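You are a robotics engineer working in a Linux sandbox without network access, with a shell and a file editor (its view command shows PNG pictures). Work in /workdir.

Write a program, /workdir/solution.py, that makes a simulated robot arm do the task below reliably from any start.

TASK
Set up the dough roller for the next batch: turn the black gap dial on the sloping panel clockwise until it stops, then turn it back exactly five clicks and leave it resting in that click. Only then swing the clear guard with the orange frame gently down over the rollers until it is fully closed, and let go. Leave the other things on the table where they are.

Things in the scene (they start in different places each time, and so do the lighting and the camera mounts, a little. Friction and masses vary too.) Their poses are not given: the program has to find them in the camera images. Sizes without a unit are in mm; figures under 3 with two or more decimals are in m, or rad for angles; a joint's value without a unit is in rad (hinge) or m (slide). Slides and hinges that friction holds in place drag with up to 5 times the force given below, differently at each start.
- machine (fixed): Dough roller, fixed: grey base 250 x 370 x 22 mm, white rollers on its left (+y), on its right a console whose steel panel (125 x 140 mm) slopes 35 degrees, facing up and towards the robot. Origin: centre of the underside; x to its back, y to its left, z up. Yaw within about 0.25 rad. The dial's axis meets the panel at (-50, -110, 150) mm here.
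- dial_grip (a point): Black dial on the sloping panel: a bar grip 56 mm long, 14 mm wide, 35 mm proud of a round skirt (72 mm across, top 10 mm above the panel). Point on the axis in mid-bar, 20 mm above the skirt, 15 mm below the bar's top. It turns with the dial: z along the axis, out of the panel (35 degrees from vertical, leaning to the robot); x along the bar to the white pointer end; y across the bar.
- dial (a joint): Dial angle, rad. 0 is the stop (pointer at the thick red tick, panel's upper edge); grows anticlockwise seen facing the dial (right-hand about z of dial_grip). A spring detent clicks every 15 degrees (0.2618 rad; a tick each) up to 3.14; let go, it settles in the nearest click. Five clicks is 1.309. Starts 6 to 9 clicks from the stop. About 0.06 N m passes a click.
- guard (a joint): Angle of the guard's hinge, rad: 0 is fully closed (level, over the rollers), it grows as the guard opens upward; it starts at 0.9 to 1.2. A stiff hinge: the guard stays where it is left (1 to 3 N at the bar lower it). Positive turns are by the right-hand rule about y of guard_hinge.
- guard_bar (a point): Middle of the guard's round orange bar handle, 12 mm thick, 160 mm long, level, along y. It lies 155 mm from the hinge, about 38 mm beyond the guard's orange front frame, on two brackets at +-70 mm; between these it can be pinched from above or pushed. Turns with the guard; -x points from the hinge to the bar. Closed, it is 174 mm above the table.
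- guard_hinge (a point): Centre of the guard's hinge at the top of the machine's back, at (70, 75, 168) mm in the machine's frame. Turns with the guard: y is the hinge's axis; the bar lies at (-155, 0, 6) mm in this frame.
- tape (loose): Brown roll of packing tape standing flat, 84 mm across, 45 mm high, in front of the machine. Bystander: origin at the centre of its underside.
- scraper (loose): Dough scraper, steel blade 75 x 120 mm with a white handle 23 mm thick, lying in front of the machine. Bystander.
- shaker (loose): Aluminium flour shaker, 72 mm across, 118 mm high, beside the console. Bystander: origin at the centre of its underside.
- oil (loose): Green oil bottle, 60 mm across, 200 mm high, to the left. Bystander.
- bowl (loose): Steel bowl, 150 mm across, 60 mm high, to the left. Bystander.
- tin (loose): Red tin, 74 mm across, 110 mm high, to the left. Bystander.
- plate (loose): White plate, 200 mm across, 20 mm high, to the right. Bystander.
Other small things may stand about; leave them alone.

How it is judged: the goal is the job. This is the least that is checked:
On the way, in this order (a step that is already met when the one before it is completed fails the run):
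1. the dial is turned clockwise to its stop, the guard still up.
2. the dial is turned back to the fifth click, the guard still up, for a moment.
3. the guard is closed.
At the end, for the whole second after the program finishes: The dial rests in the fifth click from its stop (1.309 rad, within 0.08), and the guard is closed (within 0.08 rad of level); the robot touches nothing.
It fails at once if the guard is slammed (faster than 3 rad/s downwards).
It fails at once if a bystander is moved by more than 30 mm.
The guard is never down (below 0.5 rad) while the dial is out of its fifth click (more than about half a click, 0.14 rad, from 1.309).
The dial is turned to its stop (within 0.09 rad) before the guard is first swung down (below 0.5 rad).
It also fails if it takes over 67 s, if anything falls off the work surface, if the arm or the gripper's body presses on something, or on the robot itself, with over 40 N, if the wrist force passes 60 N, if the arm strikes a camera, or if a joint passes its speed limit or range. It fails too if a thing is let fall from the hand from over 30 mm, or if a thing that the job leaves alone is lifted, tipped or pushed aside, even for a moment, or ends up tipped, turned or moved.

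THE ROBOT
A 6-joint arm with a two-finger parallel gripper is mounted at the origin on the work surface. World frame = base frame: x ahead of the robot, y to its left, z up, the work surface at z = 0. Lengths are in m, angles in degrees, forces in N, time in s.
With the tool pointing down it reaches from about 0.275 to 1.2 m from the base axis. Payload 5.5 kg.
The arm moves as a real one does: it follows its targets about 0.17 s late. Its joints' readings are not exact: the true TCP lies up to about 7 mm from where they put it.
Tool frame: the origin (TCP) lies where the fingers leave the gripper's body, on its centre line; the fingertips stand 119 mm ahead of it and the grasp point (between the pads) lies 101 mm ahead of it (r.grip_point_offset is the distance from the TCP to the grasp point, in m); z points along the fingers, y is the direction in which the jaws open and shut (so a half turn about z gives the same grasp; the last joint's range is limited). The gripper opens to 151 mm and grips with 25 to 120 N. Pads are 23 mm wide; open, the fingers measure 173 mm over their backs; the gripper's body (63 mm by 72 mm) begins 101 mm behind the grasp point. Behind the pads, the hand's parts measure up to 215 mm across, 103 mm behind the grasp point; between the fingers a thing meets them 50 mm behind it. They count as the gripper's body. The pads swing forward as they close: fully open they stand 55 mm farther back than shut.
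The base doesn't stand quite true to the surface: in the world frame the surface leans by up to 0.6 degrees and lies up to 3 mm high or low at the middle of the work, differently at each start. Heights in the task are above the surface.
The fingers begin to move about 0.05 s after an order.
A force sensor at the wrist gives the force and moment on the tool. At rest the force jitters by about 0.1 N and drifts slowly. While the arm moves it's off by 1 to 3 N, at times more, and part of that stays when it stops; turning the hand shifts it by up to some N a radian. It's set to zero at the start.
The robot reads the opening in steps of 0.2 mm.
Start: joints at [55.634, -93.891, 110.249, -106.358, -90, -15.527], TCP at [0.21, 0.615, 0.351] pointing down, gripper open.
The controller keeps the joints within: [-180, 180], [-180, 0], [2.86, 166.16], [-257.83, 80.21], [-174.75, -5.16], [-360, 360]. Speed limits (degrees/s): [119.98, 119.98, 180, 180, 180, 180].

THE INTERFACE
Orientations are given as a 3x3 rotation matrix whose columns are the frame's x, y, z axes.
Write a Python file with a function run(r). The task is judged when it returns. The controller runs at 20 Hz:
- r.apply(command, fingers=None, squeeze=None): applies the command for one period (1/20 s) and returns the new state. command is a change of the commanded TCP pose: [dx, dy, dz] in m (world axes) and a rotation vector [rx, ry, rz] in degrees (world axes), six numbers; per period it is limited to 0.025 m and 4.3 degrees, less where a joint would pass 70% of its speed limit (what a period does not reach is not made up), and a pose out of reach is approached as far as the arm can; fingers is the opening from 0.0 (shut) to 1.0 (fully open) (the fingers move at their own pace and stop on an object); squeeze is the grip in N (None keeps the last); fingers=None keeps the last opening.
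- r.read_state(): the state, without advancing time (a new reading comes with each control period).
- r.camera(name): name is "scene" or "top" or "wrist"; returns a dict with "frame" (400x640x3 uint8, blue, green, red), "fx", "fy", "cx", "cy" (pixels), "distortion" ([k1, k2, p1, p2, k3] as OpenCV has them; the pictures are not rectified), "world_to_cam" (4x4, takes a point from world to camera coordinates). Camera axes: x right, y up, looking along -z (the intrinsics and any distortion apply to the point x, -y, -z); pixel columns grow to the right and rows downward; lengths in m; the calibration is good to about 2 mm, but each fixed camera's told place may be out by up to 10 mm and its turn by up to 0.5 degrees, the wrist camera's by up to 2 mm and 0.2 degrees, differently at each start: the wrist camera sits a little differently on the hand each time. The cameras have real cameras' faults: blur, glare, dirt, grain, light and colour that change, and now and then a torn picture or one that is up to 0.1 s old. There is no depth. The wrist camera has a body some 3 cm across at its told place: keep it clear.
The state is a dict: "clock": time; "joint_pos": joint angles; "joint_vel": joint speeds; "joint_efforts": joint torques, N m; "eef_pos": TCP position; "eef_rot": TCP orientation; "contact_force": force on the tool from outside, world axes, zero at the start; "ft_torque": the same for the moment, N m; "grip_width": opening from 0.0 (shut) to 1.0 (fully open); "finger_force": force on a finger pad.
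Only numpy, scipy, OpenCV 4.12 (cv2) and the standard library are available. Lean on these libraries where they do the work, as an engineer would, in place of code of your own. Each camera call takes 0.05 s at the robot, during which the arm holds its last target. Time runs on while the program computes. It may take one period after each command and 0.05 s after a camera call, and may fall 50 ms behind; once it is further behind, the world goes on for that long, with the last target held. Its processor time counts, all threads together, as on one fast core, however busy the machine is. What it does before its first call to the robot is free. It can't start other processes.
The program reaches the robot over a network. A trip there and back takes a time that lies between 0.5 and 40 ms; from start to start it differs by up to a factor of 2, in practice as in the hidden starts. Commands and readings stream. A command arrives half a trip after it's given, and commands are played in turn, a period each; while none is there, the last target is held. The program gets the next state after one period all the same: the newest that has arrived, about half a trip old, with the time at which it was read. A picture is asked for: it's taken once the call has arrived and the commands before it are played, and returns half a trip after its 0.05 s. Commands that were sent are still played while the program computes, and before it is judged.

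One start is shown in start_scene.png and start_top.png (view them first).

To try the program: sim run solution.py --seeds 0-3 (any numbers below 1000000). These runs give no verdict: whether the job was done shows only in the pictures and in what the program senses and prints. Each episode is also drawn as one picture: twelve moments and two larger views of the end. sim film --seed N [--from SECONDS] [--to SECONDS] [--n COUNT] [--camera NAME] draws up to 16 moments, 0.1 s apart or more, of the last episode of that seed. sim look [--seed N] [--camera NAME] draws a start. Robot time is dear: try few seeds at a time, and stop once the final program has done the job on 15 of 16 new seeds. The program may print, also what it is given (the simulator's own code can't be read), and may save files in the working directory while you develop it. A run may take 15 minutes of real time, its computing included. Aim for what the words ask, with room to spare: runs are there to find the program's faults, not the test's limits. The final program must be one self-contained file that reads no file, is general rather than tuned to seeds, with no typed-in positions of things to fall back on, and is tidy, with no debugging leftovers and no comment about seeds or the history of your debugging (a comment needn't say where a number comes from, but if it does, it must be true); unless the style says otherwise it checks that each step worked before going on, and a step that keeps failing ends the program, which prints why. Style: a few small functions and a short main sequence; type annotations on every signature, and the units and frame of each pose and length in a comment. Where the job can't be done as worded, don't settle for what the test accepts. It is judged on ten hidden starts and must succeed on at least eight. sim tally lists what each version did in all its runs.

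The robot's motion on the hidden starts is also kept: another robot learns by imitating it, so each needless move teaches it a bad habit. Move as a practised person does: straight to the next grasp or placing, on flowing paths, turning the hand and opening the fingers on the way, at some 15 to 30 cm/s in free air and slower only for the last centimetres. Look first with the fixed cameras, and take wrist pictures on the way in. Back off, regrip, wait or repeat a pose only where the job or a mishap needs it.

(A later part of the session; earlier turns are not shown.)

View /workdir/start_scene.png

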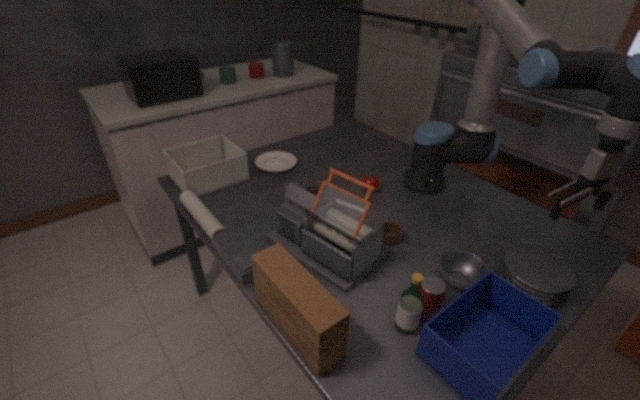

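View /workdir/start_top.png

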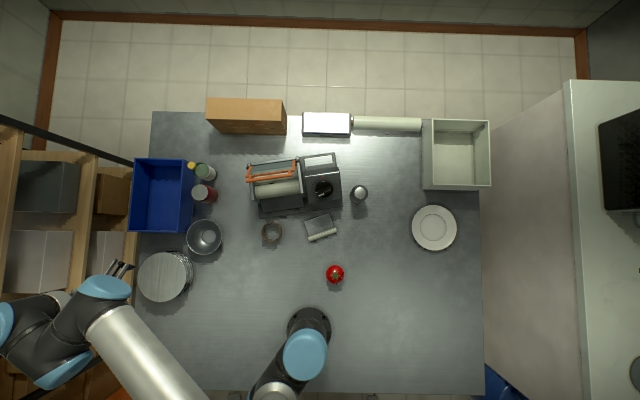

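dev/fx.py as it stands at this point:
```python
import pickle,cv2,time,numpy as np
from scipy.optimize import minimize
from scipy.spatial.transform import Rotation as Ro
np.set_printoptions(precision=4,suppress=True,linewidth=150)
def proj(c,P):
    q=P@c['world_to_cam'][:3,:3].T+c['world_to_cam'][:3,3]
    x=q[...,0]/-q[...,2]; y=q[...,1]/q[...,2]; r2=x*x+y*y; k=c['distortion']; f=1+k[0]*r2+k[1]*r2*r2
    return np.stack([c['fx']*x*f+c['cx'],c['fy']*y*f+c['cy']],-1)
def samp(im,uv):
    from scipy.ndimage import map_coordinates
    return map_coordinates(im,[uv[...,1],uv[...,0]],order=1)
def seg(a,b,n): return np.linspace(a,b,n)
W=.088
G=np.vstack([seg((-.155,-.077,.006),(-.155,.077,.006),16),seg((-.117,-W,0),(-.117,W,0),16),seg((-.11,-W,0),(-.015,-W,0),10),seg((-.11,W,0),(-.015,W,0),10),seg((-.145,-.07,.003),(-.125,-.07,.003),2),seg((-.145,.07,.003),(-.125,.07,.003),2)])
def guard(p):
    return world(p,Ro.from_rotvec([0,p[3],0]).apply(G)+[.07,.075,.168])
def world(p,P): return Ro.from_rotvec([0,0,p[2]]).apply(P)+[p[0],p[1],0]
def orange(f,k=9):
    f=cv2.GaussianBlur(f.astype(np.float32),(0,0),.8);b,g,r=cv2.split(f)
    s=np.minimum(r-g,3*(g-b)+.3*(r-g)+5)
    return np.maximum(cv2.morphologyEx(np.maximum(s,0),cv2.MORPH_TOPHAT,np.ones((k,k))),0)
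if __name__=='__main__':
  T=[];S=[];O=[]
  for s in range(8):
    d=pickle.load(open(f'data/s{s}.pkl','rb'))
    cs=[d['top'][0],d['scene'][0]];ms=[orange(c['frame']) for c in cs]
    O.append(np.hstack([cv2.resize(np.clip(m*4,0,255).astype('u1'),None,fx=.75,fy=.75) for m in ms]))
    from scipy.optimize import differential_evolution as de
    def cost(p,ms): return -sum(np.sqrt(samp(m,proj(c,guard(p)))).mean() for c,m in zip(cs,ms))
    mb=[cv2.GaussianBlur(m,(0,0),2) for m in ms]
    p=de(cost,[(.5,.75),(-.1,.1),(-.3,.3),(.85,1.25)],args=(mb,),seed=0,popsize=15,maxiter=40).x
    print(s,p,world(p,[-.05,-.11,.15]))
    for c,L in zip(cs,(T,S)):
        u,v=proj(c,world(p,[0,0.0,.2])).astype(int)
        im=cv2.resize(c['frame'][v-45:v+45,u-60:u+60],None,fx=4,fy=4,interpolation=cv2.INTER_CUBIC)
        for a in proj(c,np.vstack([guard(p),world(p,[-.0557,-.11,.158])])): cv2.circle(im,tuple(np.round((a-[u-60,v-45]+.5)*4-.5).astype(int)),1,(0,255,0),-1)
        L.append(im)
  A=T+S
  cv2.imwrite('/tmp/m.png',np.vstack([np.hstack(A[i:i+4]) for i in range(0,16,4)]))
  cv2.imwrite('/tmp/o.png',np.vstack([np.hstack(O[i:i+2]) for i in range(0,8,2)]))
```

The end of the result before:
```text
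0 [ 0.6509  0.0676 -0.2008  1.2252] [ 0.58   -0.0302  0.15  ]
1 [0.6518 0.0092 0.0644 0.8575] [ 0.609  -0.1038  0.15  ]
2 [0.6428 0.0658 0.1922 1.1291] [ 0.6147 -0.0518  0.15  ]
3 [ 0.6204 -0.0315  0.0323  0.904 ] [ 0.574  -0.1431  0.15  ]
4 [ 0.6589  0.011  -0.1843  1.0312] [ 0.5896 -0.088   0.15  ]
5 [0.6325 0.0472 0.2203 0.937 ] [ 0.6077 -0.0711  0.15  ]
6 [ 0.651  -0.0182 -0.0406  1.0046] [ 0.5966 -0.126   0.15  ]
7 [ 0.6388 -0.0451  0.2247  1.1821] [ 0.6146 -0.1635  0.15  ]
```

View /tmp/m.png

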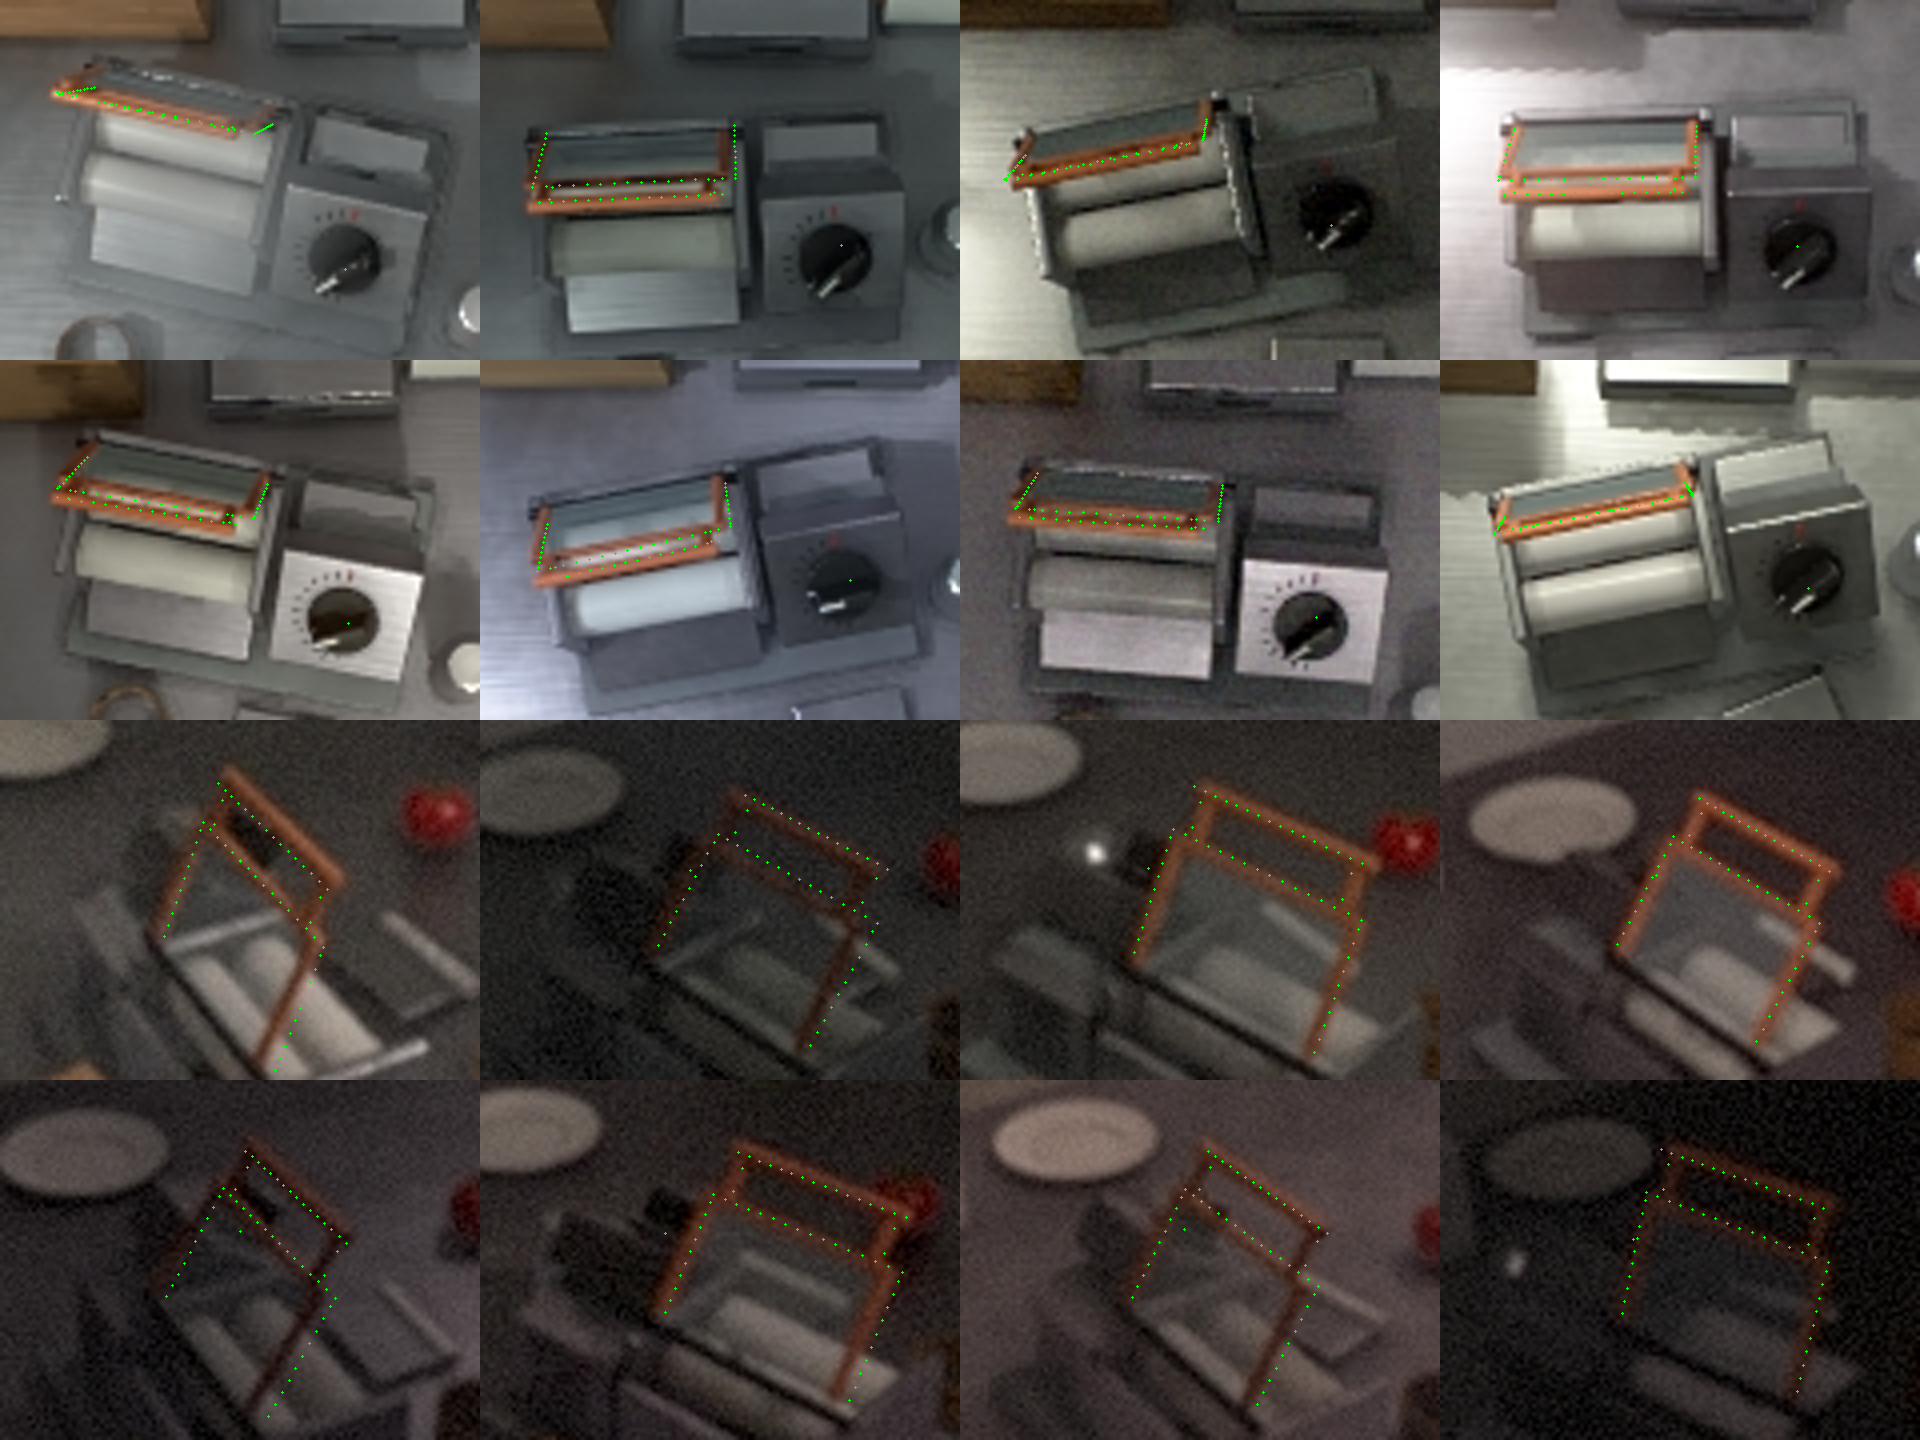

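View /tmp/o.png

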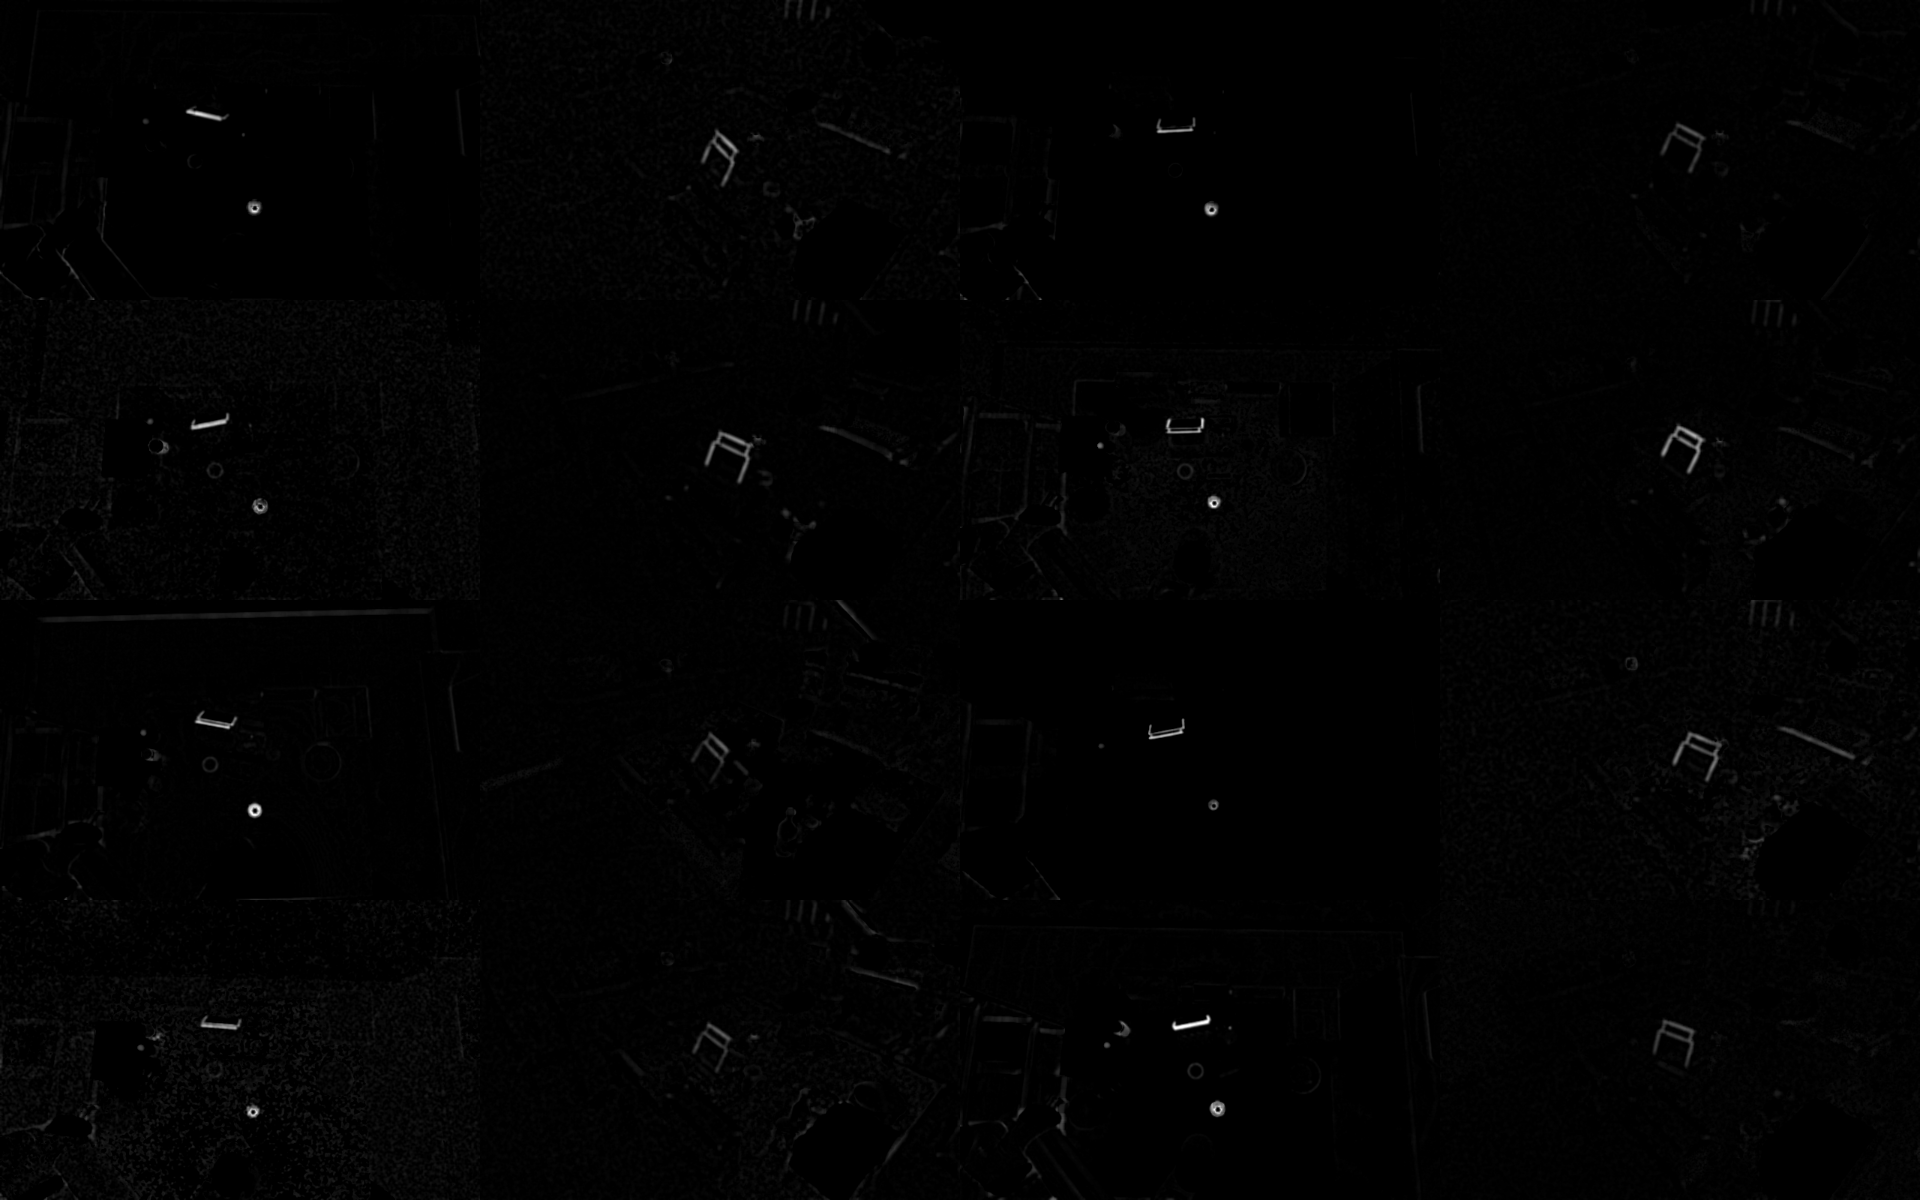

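```bash
cd /workdir; python3 - <<'E'
src=open('dev/fx.py').read().split("if __name__")[0]
src+='''
from scipy.optimize import differential_evolution as de
def run(r):
    cs=[r.camera('top'),r.camera('scene')];ms=[orange(c['frame']) for c in cs]
    def cost(p,ms): return -sum(np.sqrt(samp(m,proj(c,guard(p))+o)).mean() for c,m,o in zip(cs,ms,(0,p[4:6])))
    mb=[cv2.GaussianBlur(m,(0,0),1.5) for m in ms]
    p=de(cost,[(.55,.72),(-.1,.1),(-.3,.3),(.85,1.25),(-8,8),(-8,8)],args=(mb,),seed=0,popsize=10,maxiter=50).x
    print(p)
    st=r.read_state();P=st['eef_pos'].copy();R=Ro.from_matrix(st['eef_rot'])
    L=[];pics=[]
    def go(g,R1,T,shots=()):
        nonlocal P,R
        P1=g-R1.apply([0,0,.1007]);P0=P.copy();R0=R;w=(R1*R0.inv()).as_rotvec();n=int(T*20)
        for i in range(1,n+1):
            s=(1-np.cos(np.pi*i/n))/2;Pn=P0+s*(P1-P0);Rn=Ro.from_rotvec(s*w)*R0
            st=r.apply(np.r_[Pn-P,(Rn*R.inv()).as_rotvec(degrees=True)],fingers=.28);P,R=Pn,Rn
            L.append((st,P,R.as_matrix()))
            if i in shots: pics.append((r.camera('wrist'),r.read_state()))
    def rest():
        for i in range(8): st=r.apply(np.zeros(6));L.append((st,P,R.as_matrix()))
        pics.append((r.camera('wrist'),r.read_state()))
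    M=Ro.from_euler('z',p[2]);Pn=M*Ro.from_euler('y',-35,degrees=True);n=Pn.apply([0,0,1])
    tool=lambda a: Pn*Ro.from_euler('z',a,degrees=True)*Ro.from_euler('x',180,degrees=True)
    D=world(p,[-.05,-.11,.15])+.03*n
    go(D+.13*n,tool(112),3,(40,46,52));rest()
    go(D+.06*n,tool(112),.8,(8,));rest()
    go(D+.08*n,tool(75),.8);rest()
    B=world(p,Ro.from_rotvec([0,p[3],0]).apply([-.155,0,.006])+[.07,.075,.168])
    go(B+.08*n,tool(90),1.5,(10,20));rest()
    name='data/w_%d.pkl'%(int(cs[0]['world_to_cam'][0,3]*1e6)%1000000)
    pickle.dump(dict(p=p,cs=cs,L=L,pics=pics),open(name,'wb'));print(name)
'''
open('dev/ex1.py','w').write(src)
E
sim run dev/ex1.py --seeds 1-4
```

```text
seed 1: ran (10.18 s, 0.23 s of it while the program computed)
  peaks (forces smoothed over 0.04 s; joint_speed as a share of its limit): {'wrist_N': 2.8, 'joint_speed': 0.7}
  printed:
    [ 0.6266  0.0147  0.0557  0.9959 -7.7982  3.6601]
    data/w_934661.pkl
seed 2: ran (10.27 s, 0.36 s of it while the program computed)
  peaks (forces smoothed over 0.04 s; joint_speed as a share of its limit): {'wrist_N': 3.07, 'joint_speed': 0.67}
  printed:
    [0.6479 0.0644 0.1934 1.0978 1.3622 0.7984]
    data/w_978314.pkl
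seed 3: ran (10.04 s, 0.23 s of it while the program computed)
  peaks (forces smoothed over 0.04 s; joint_speed as a share of its limit): {'wrist_N': 2.63, 'joint_speed': 0.7}
  printed:
    [ 0.6189 -0.0313  0.0361  0.9356  0.0675  0.6054]
    data/w_932690.pkl
seed 4: ran (9.92 s, 0.11 s of it while the program computed)
  peaks (forces smoothed over 0.04 s; joint_speed as a share of its limit): {'wrist_N': 2.6, 'joint_speed': 0.55}
  printed:
    [ 0.6584  0.0172 -0.2126  1.0149 -2.6438 -3.3537]
    data/w_957976.pkl
seed 1 drawn, picture: /workdir/pics/film_12_1.png
seed 2 drawn, picture: /workdir/pics/film_12_2.png
seed 3 drawn, picture: /workdir/pics/film_12_3.png
seed 4 drawn, picture: /workdir/pics/film_12_4.png
4 run
```

```bash
cd /workdir; i=1; for k in 934661 978314 932690 957976; do mv data/w_$k.pkl data/w$i.pkl; i=$((i+1)); done
python3 - <<'E'
import pickle,cv2,numpy as np
np.set_printoptions(precision=4,suppress=True,linewidth=170)
d=pickle.load(open('data/w1.pkl','rb'))
A=[c['frame'] for c,s in d['pics']];print(len(A))
A=A[:4]+A[5:]
cv2.imwrite('/tmp/m.png',np.vstack([np.hstack(A[i:i+3]) for i in range(0,9,3)]))
A=[]
for s in (2,3,4):
    e=pickle.load(open(f'data/w{s}.pkl','rb'));A.append(np.hstack([e['pics'][i][0]['frame'] for i in (3,5,9)]))
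cv2.imwrite('/tmp/o.png',np.vstack(A))
for st,P,R in d['L'][::4]: print(round(st['clock'],2),st['joint_pos'].round(0),st['joint_vel'].round(0),(st['eef_pos']-P)*1000,st['contact_force'].round(1),st['ft_torque'].round(2),round(st['grip_width'],3))
for c,s in d['pics']:
    H=np.eye(4);H[:3,:3]=s['eef_rot'];H[:3,3]=s['eef_pos']
    print((np.linalg.inv(H)@np.linalg.inv(c['world_to_cam']))[:3,3])
E
```

View /tmp/m.png

View /tmp/o.png

View /workdir/pics/film_12_3.png

```text
10
0.42 [  56.  -94.  110. -106.  -90.  -16.] [-0. -0. -0. -0. -0.  0.] [-0.1959  0.4821 -0.0446] [-0.   0.1 -0.1] [-0.01  0.01  0.01] 1.0
0.62 [  56.  -94.  110. -106.  -90.  -16.] [-2. -3.  3. -0. -1. -4.] [-3.1128 10.135  -0.1714] [ 0.1  1.1 -0.2] [ 0.11  0.03 -0.01] 0.867
0.82 [  55.  -95.  111. -106.  -91.  -17.] [ -6.  -9.   8.  -1.  -5. -12.] [-7.2433 23.6696 -0.4641] [-0.4  1.1 -0.5] [ 0.12  0.07 -0.  ] 0.629
1.02 [  53.  -98.  114. -107.  -92.  -21.] [-11. -15.  13.  -2.  -8. -21.] [-11.138   36.6902  -0.5164] [-0.7  0.7 -0. ] [0.16 0.14 0.02] 0.402
1.23 [  50. -101.  117. -107.  -94.  -26.] [-17. -21.  18.  -3. -10. -31.] [-14.4514  48.1775  -0.5384] [-1.2  1.3  0.3] [0.18 0.26 0.  ] 0.28
1.43 [  46. -106.  121. -108.  -96.  -33.] [-24. -27.  21.  -5. -11. -43.] [-17.034   57.5294  -0.46  ] [ 3.1  2.2 -0.9] [0.17 0.39 0.01] 0.28
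1.62 [  41. -112.  125. -109.  -98.  -43.] [-34. -32.  23.  -8.  -8. -56.] [-18.7574  64.2591  -0.4403] [-1.1  2.7 -1.1] [0.19 0.58 0.02] 0.28
1.82 [  32. -119.  130. -111.  -99.  -56.] [-48. -35.  23. -10.  -1. -71.] [-19.634   68.1904  -0.3311] [1.  2.5 3. ] [0.18 0.75 0.02] 0.28
2.02 [  21. -126.  134. -113.  -98.  -72.] [-65. -36.  21. -11.  12. -88.] [-19.7827  69.1489  -0.4339] [-0.5  0.9 -0.2] [0.14 0.93 0.01] 0.28
2.23 [   6. -133.  138. -115.  -94.  -91.] [-80. -32.  16.  -6.  28. -98.] [-19.4898  67.6299  -0.7062] [ 3.4  2.4 -0.1] [ 0.06  1.13 -0.  ] 0.28
2.5 [ -16. -140.  141. -115.  -85. -116.] [-58. -14.   6.   2.  27. -64.] [-13.4226  46.1296  -1.0429] [ 1.7 -1.1  0.6] [-0.42  1.23 -0.24] 0.28
2.7 [ -28. -142.  142. -114.  -79. -130.] [-69.  -8.   3.   8.  37. -78.] [-17.6853  59.8741  -1.3975] [-0.2  0.4  2.1] [0.18 1.48 0.05] 0.28
2.98 [ -43. -142.  142. -113.  -70. -147.] [-36.   3.  -0.   4.  22. -44.] [-13.1518  44.3665  -1.1481] [-1.5  2.2  0.4] [0.2  1.67 0.09] 0.28
3.27 [ -52. -140.  142. -112.  -64. -159.] [-19.   7.  -1.   0.  12. -25.] [-7.8772 27.1152 -0.7067] [ 0.1 -0.1  0. ] [-0.26  1.65 -0.18] 0.28
3.47 [ -55. -139.  142. -112.  -62. -164.] [-14.   8.  -2.  -1.  10. -21.] [-7.6173 25.571  -0.5323] [-0.3  1.6  1.1] [-0.03  1.77 -0.02] 0.28
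3.67 [ -57. -138.  141. -113.  -61. -167.] [-6.  4. -1. -1.  4. -9.] [-4.0076 13.5448 -0.2764] [-0.8  1.2  0.3] [-0.11  1.79 -0.06] 0.28
3.87 [ -58. -137.  141. -113.  -60. -168.] [-1.  1. -0. -0.  1. -1.] [-2.6173  8.7859 -0.2274] [-0.7  1.8  0.3] [-0.05  1.82  0.  ] 0.28
4.14 [ -58. -137.  141. -113.  -60. -168.] [ 0.  0. -0.  0. -0. -0.] [-2.8221  8.1826  0.3909] [-0.5  2.   0.8] [-0.01  1.83  0.02] 0.28
4.34 [ -58. -137.  141. -113.  -60. -167.] [  5.   5.   3. -11.  -2.   6.] [-9.6316  7.6874 10.4084] [-0.9  1.5  1.7] [-0.03  1.8   0.01] 0.28
4.62 [ -55. -134.  143. -119.  -61. -164.] [  9.  10.   5. -19.  -3.   9.] [-10.7881   7.4949  11.7482] [1.5 1.3 0.2] [-0.04  1.82 -0.01] 0.28
4.83 [ -53. -131.  144. -124.  -62. -162.] [ 11.  15.   6. -27.  -4.  12.] [-13.2724   7.2722  15.6697] [-0.3  2.   0.7] [-0.03  1.83  0.01] 0.28
5.03 [ -51. -129.  145. -128.  -63. -160.] [  6.   9.   3. -15.  -2.   6.] [-6.2063  7.9053  5.1131] [-0.1  1.2  0.6] [-0.04  1.84 -0.  ] 0.28
5.22 [ -50. -128.  145. -130.  -63. -160.] [ 1.  1.  0. -2. -0.  1.] [-2.8941  8.1628  0.3433] [-0.1  2.1  1.2] [-0.05  1.83  0.01] 0.28
5.5 [ -50. -128.  146. -130.  -63. -160.] [-0.  0. -0. -0.  0.  0.] [-2.3148  8.2032 -0.3118] [-0.4  1.6  1.3] [-0.03  1.81 -0.01] 0.28
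5.7 [ -50. -128.  145. -130.  -63. -158.] [-1. -2. -1.  3.  1. 22.] [-0.3722  8.3013 -3.1992] [-0.7  1.2  0.4] [-0.03  1.82  0.01] 0.28
5.9 [ -51. -129.  145. -129.  -63. -150.] [-3. -5. -2.  8.  1. 55.] [ 1.3321  8.4164 -5.598 ] [-1.3  1.9  0.4] [-0.03  1.8   0.02] 0.28
6.1 [ -52. -130.  145. -127.  -62. -138.] [-4. -5. -2.  9.  2. 60.] [ 0.955   8.3256 -4.9472] [-0.9  1.3  0.6] [-0.08  1.82  0.02] 0.28
6.3 [ -52. -130.  144. -125.  -62. -128.] [-2. -2. -1.  5.  1. 31.] [-1.281   8.1763 -1.6924] [-0.6  0.4  0.1] [-0.05  1.82  0.01] 0.28
6.5 [ -53. -131.  144. -125.  -62. -125.] [-0. -0. -0.  1. -0.  5.] [-2.267   8.1696 -0.336 ] [-0.4 -0.   0.2] [-0.08  1.82  0.01] 0.28
6.78 [ -53. -131.  144. -125.  -62. -125.] [ 0.  0. -0.  0. -0.  0.] [-2.5292  7.6574 -0.4894] [-0.5  0.4  0.4] [-0.06  1.82  0.02] 0.28
6.98 [ -52. -131.  144. -125.  -62. -125.] [ 6. -1. -1. -1. -2.  4.] [-5.0606 -2.1616 -7.2553] [-0.9 -0.4  0. ] [-0.13  1.87 -0.04] 0.28
7.18 [ -50. -131.  144. -125.  -63. -123.] [19. -1. -5. -3. -7. 11.] [ -8.1697 -14.7918 -15.7839] [-2.2  0.3 -1. ] [-0.16  1.87 -0.04] 0.28
7.47 [ -44. -131.  142. -126.  -65. -120.] [ 22.   1.  -6.  -4. -10.  13.] [ -9.2501 -19.2378 -18.8021] [-0.4 -1.5  1.1] [-0.22  1.95 -0.08] 0.28
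7.67 [ -38. -131.  140. -127.  -68. -116.] [ 37.   5. -12.  -6. -17.  20.] [-11.0858 -27.2141 -24.1078] [-1.3 -2.5  0.3] [-0.11  1.83 -0.02] 0.28
7.94 [ -28. -129.  137. -129.  -73. -111.] [ 26.   5.  -9.  -4. -13.  13.] [ -7.4793 -13.0366 -14.1633] [0.7 1.9 3.9] [0.21 1.61 0.18] 0.28
8.14 [ -23. -128.  135. -129.  -76. -108.] [ 26.   7. -10.  -3. -14.  12.] [ -8.1316 -15.0226 -15.7732] [-0.4  0.8  1.4] [-0.04  1.81  0.02] 0.28
8.34 [ -18. -126.  133. -130.  -78. -106.] [17.  5. -7. -1. -9.  8.] [-5.3977 -4.0829 -8.3019] [-0.7  0.3  0.7] [0.01 1.74 0.07] 0.28
8.54 [ -16. -126.  132. -130.  -79. -105.] [ 4.  1. -2. -0. -2.  2.] [-2.8814  6.2297 -1.4404] [-0.8  1.5  0.5] [0.01 1.76 0.06] 0.28
8.74 [ -16. -125.  132. -130.  -79. -105.] [ 0.  0. -0. -0. -0.  0.] [-2.4708  8.0094 -0.3002] [-0.7  0.6  0.6] [-0.03  1.82  0.04] 0.28
[ 0.1111 -0.0073 -0.1078]
[ 0.111  -0.0057 -0.1078]
[ 0.1059 -0.0058 -0.107 ]
[ 0.0946 -0.009  -0.1055]
[ 0.0946 -0.009  -0.112 ]
[ 0.0946 -0.009  -0.1055]
[ 0.0946 -0.009  -0.1055]
[ 0.0862 -0.0111 -0.1026]
[ 0.085  -0.0127 -0.102 ]
[ 0.0946 -0.009  -0.1055]
```

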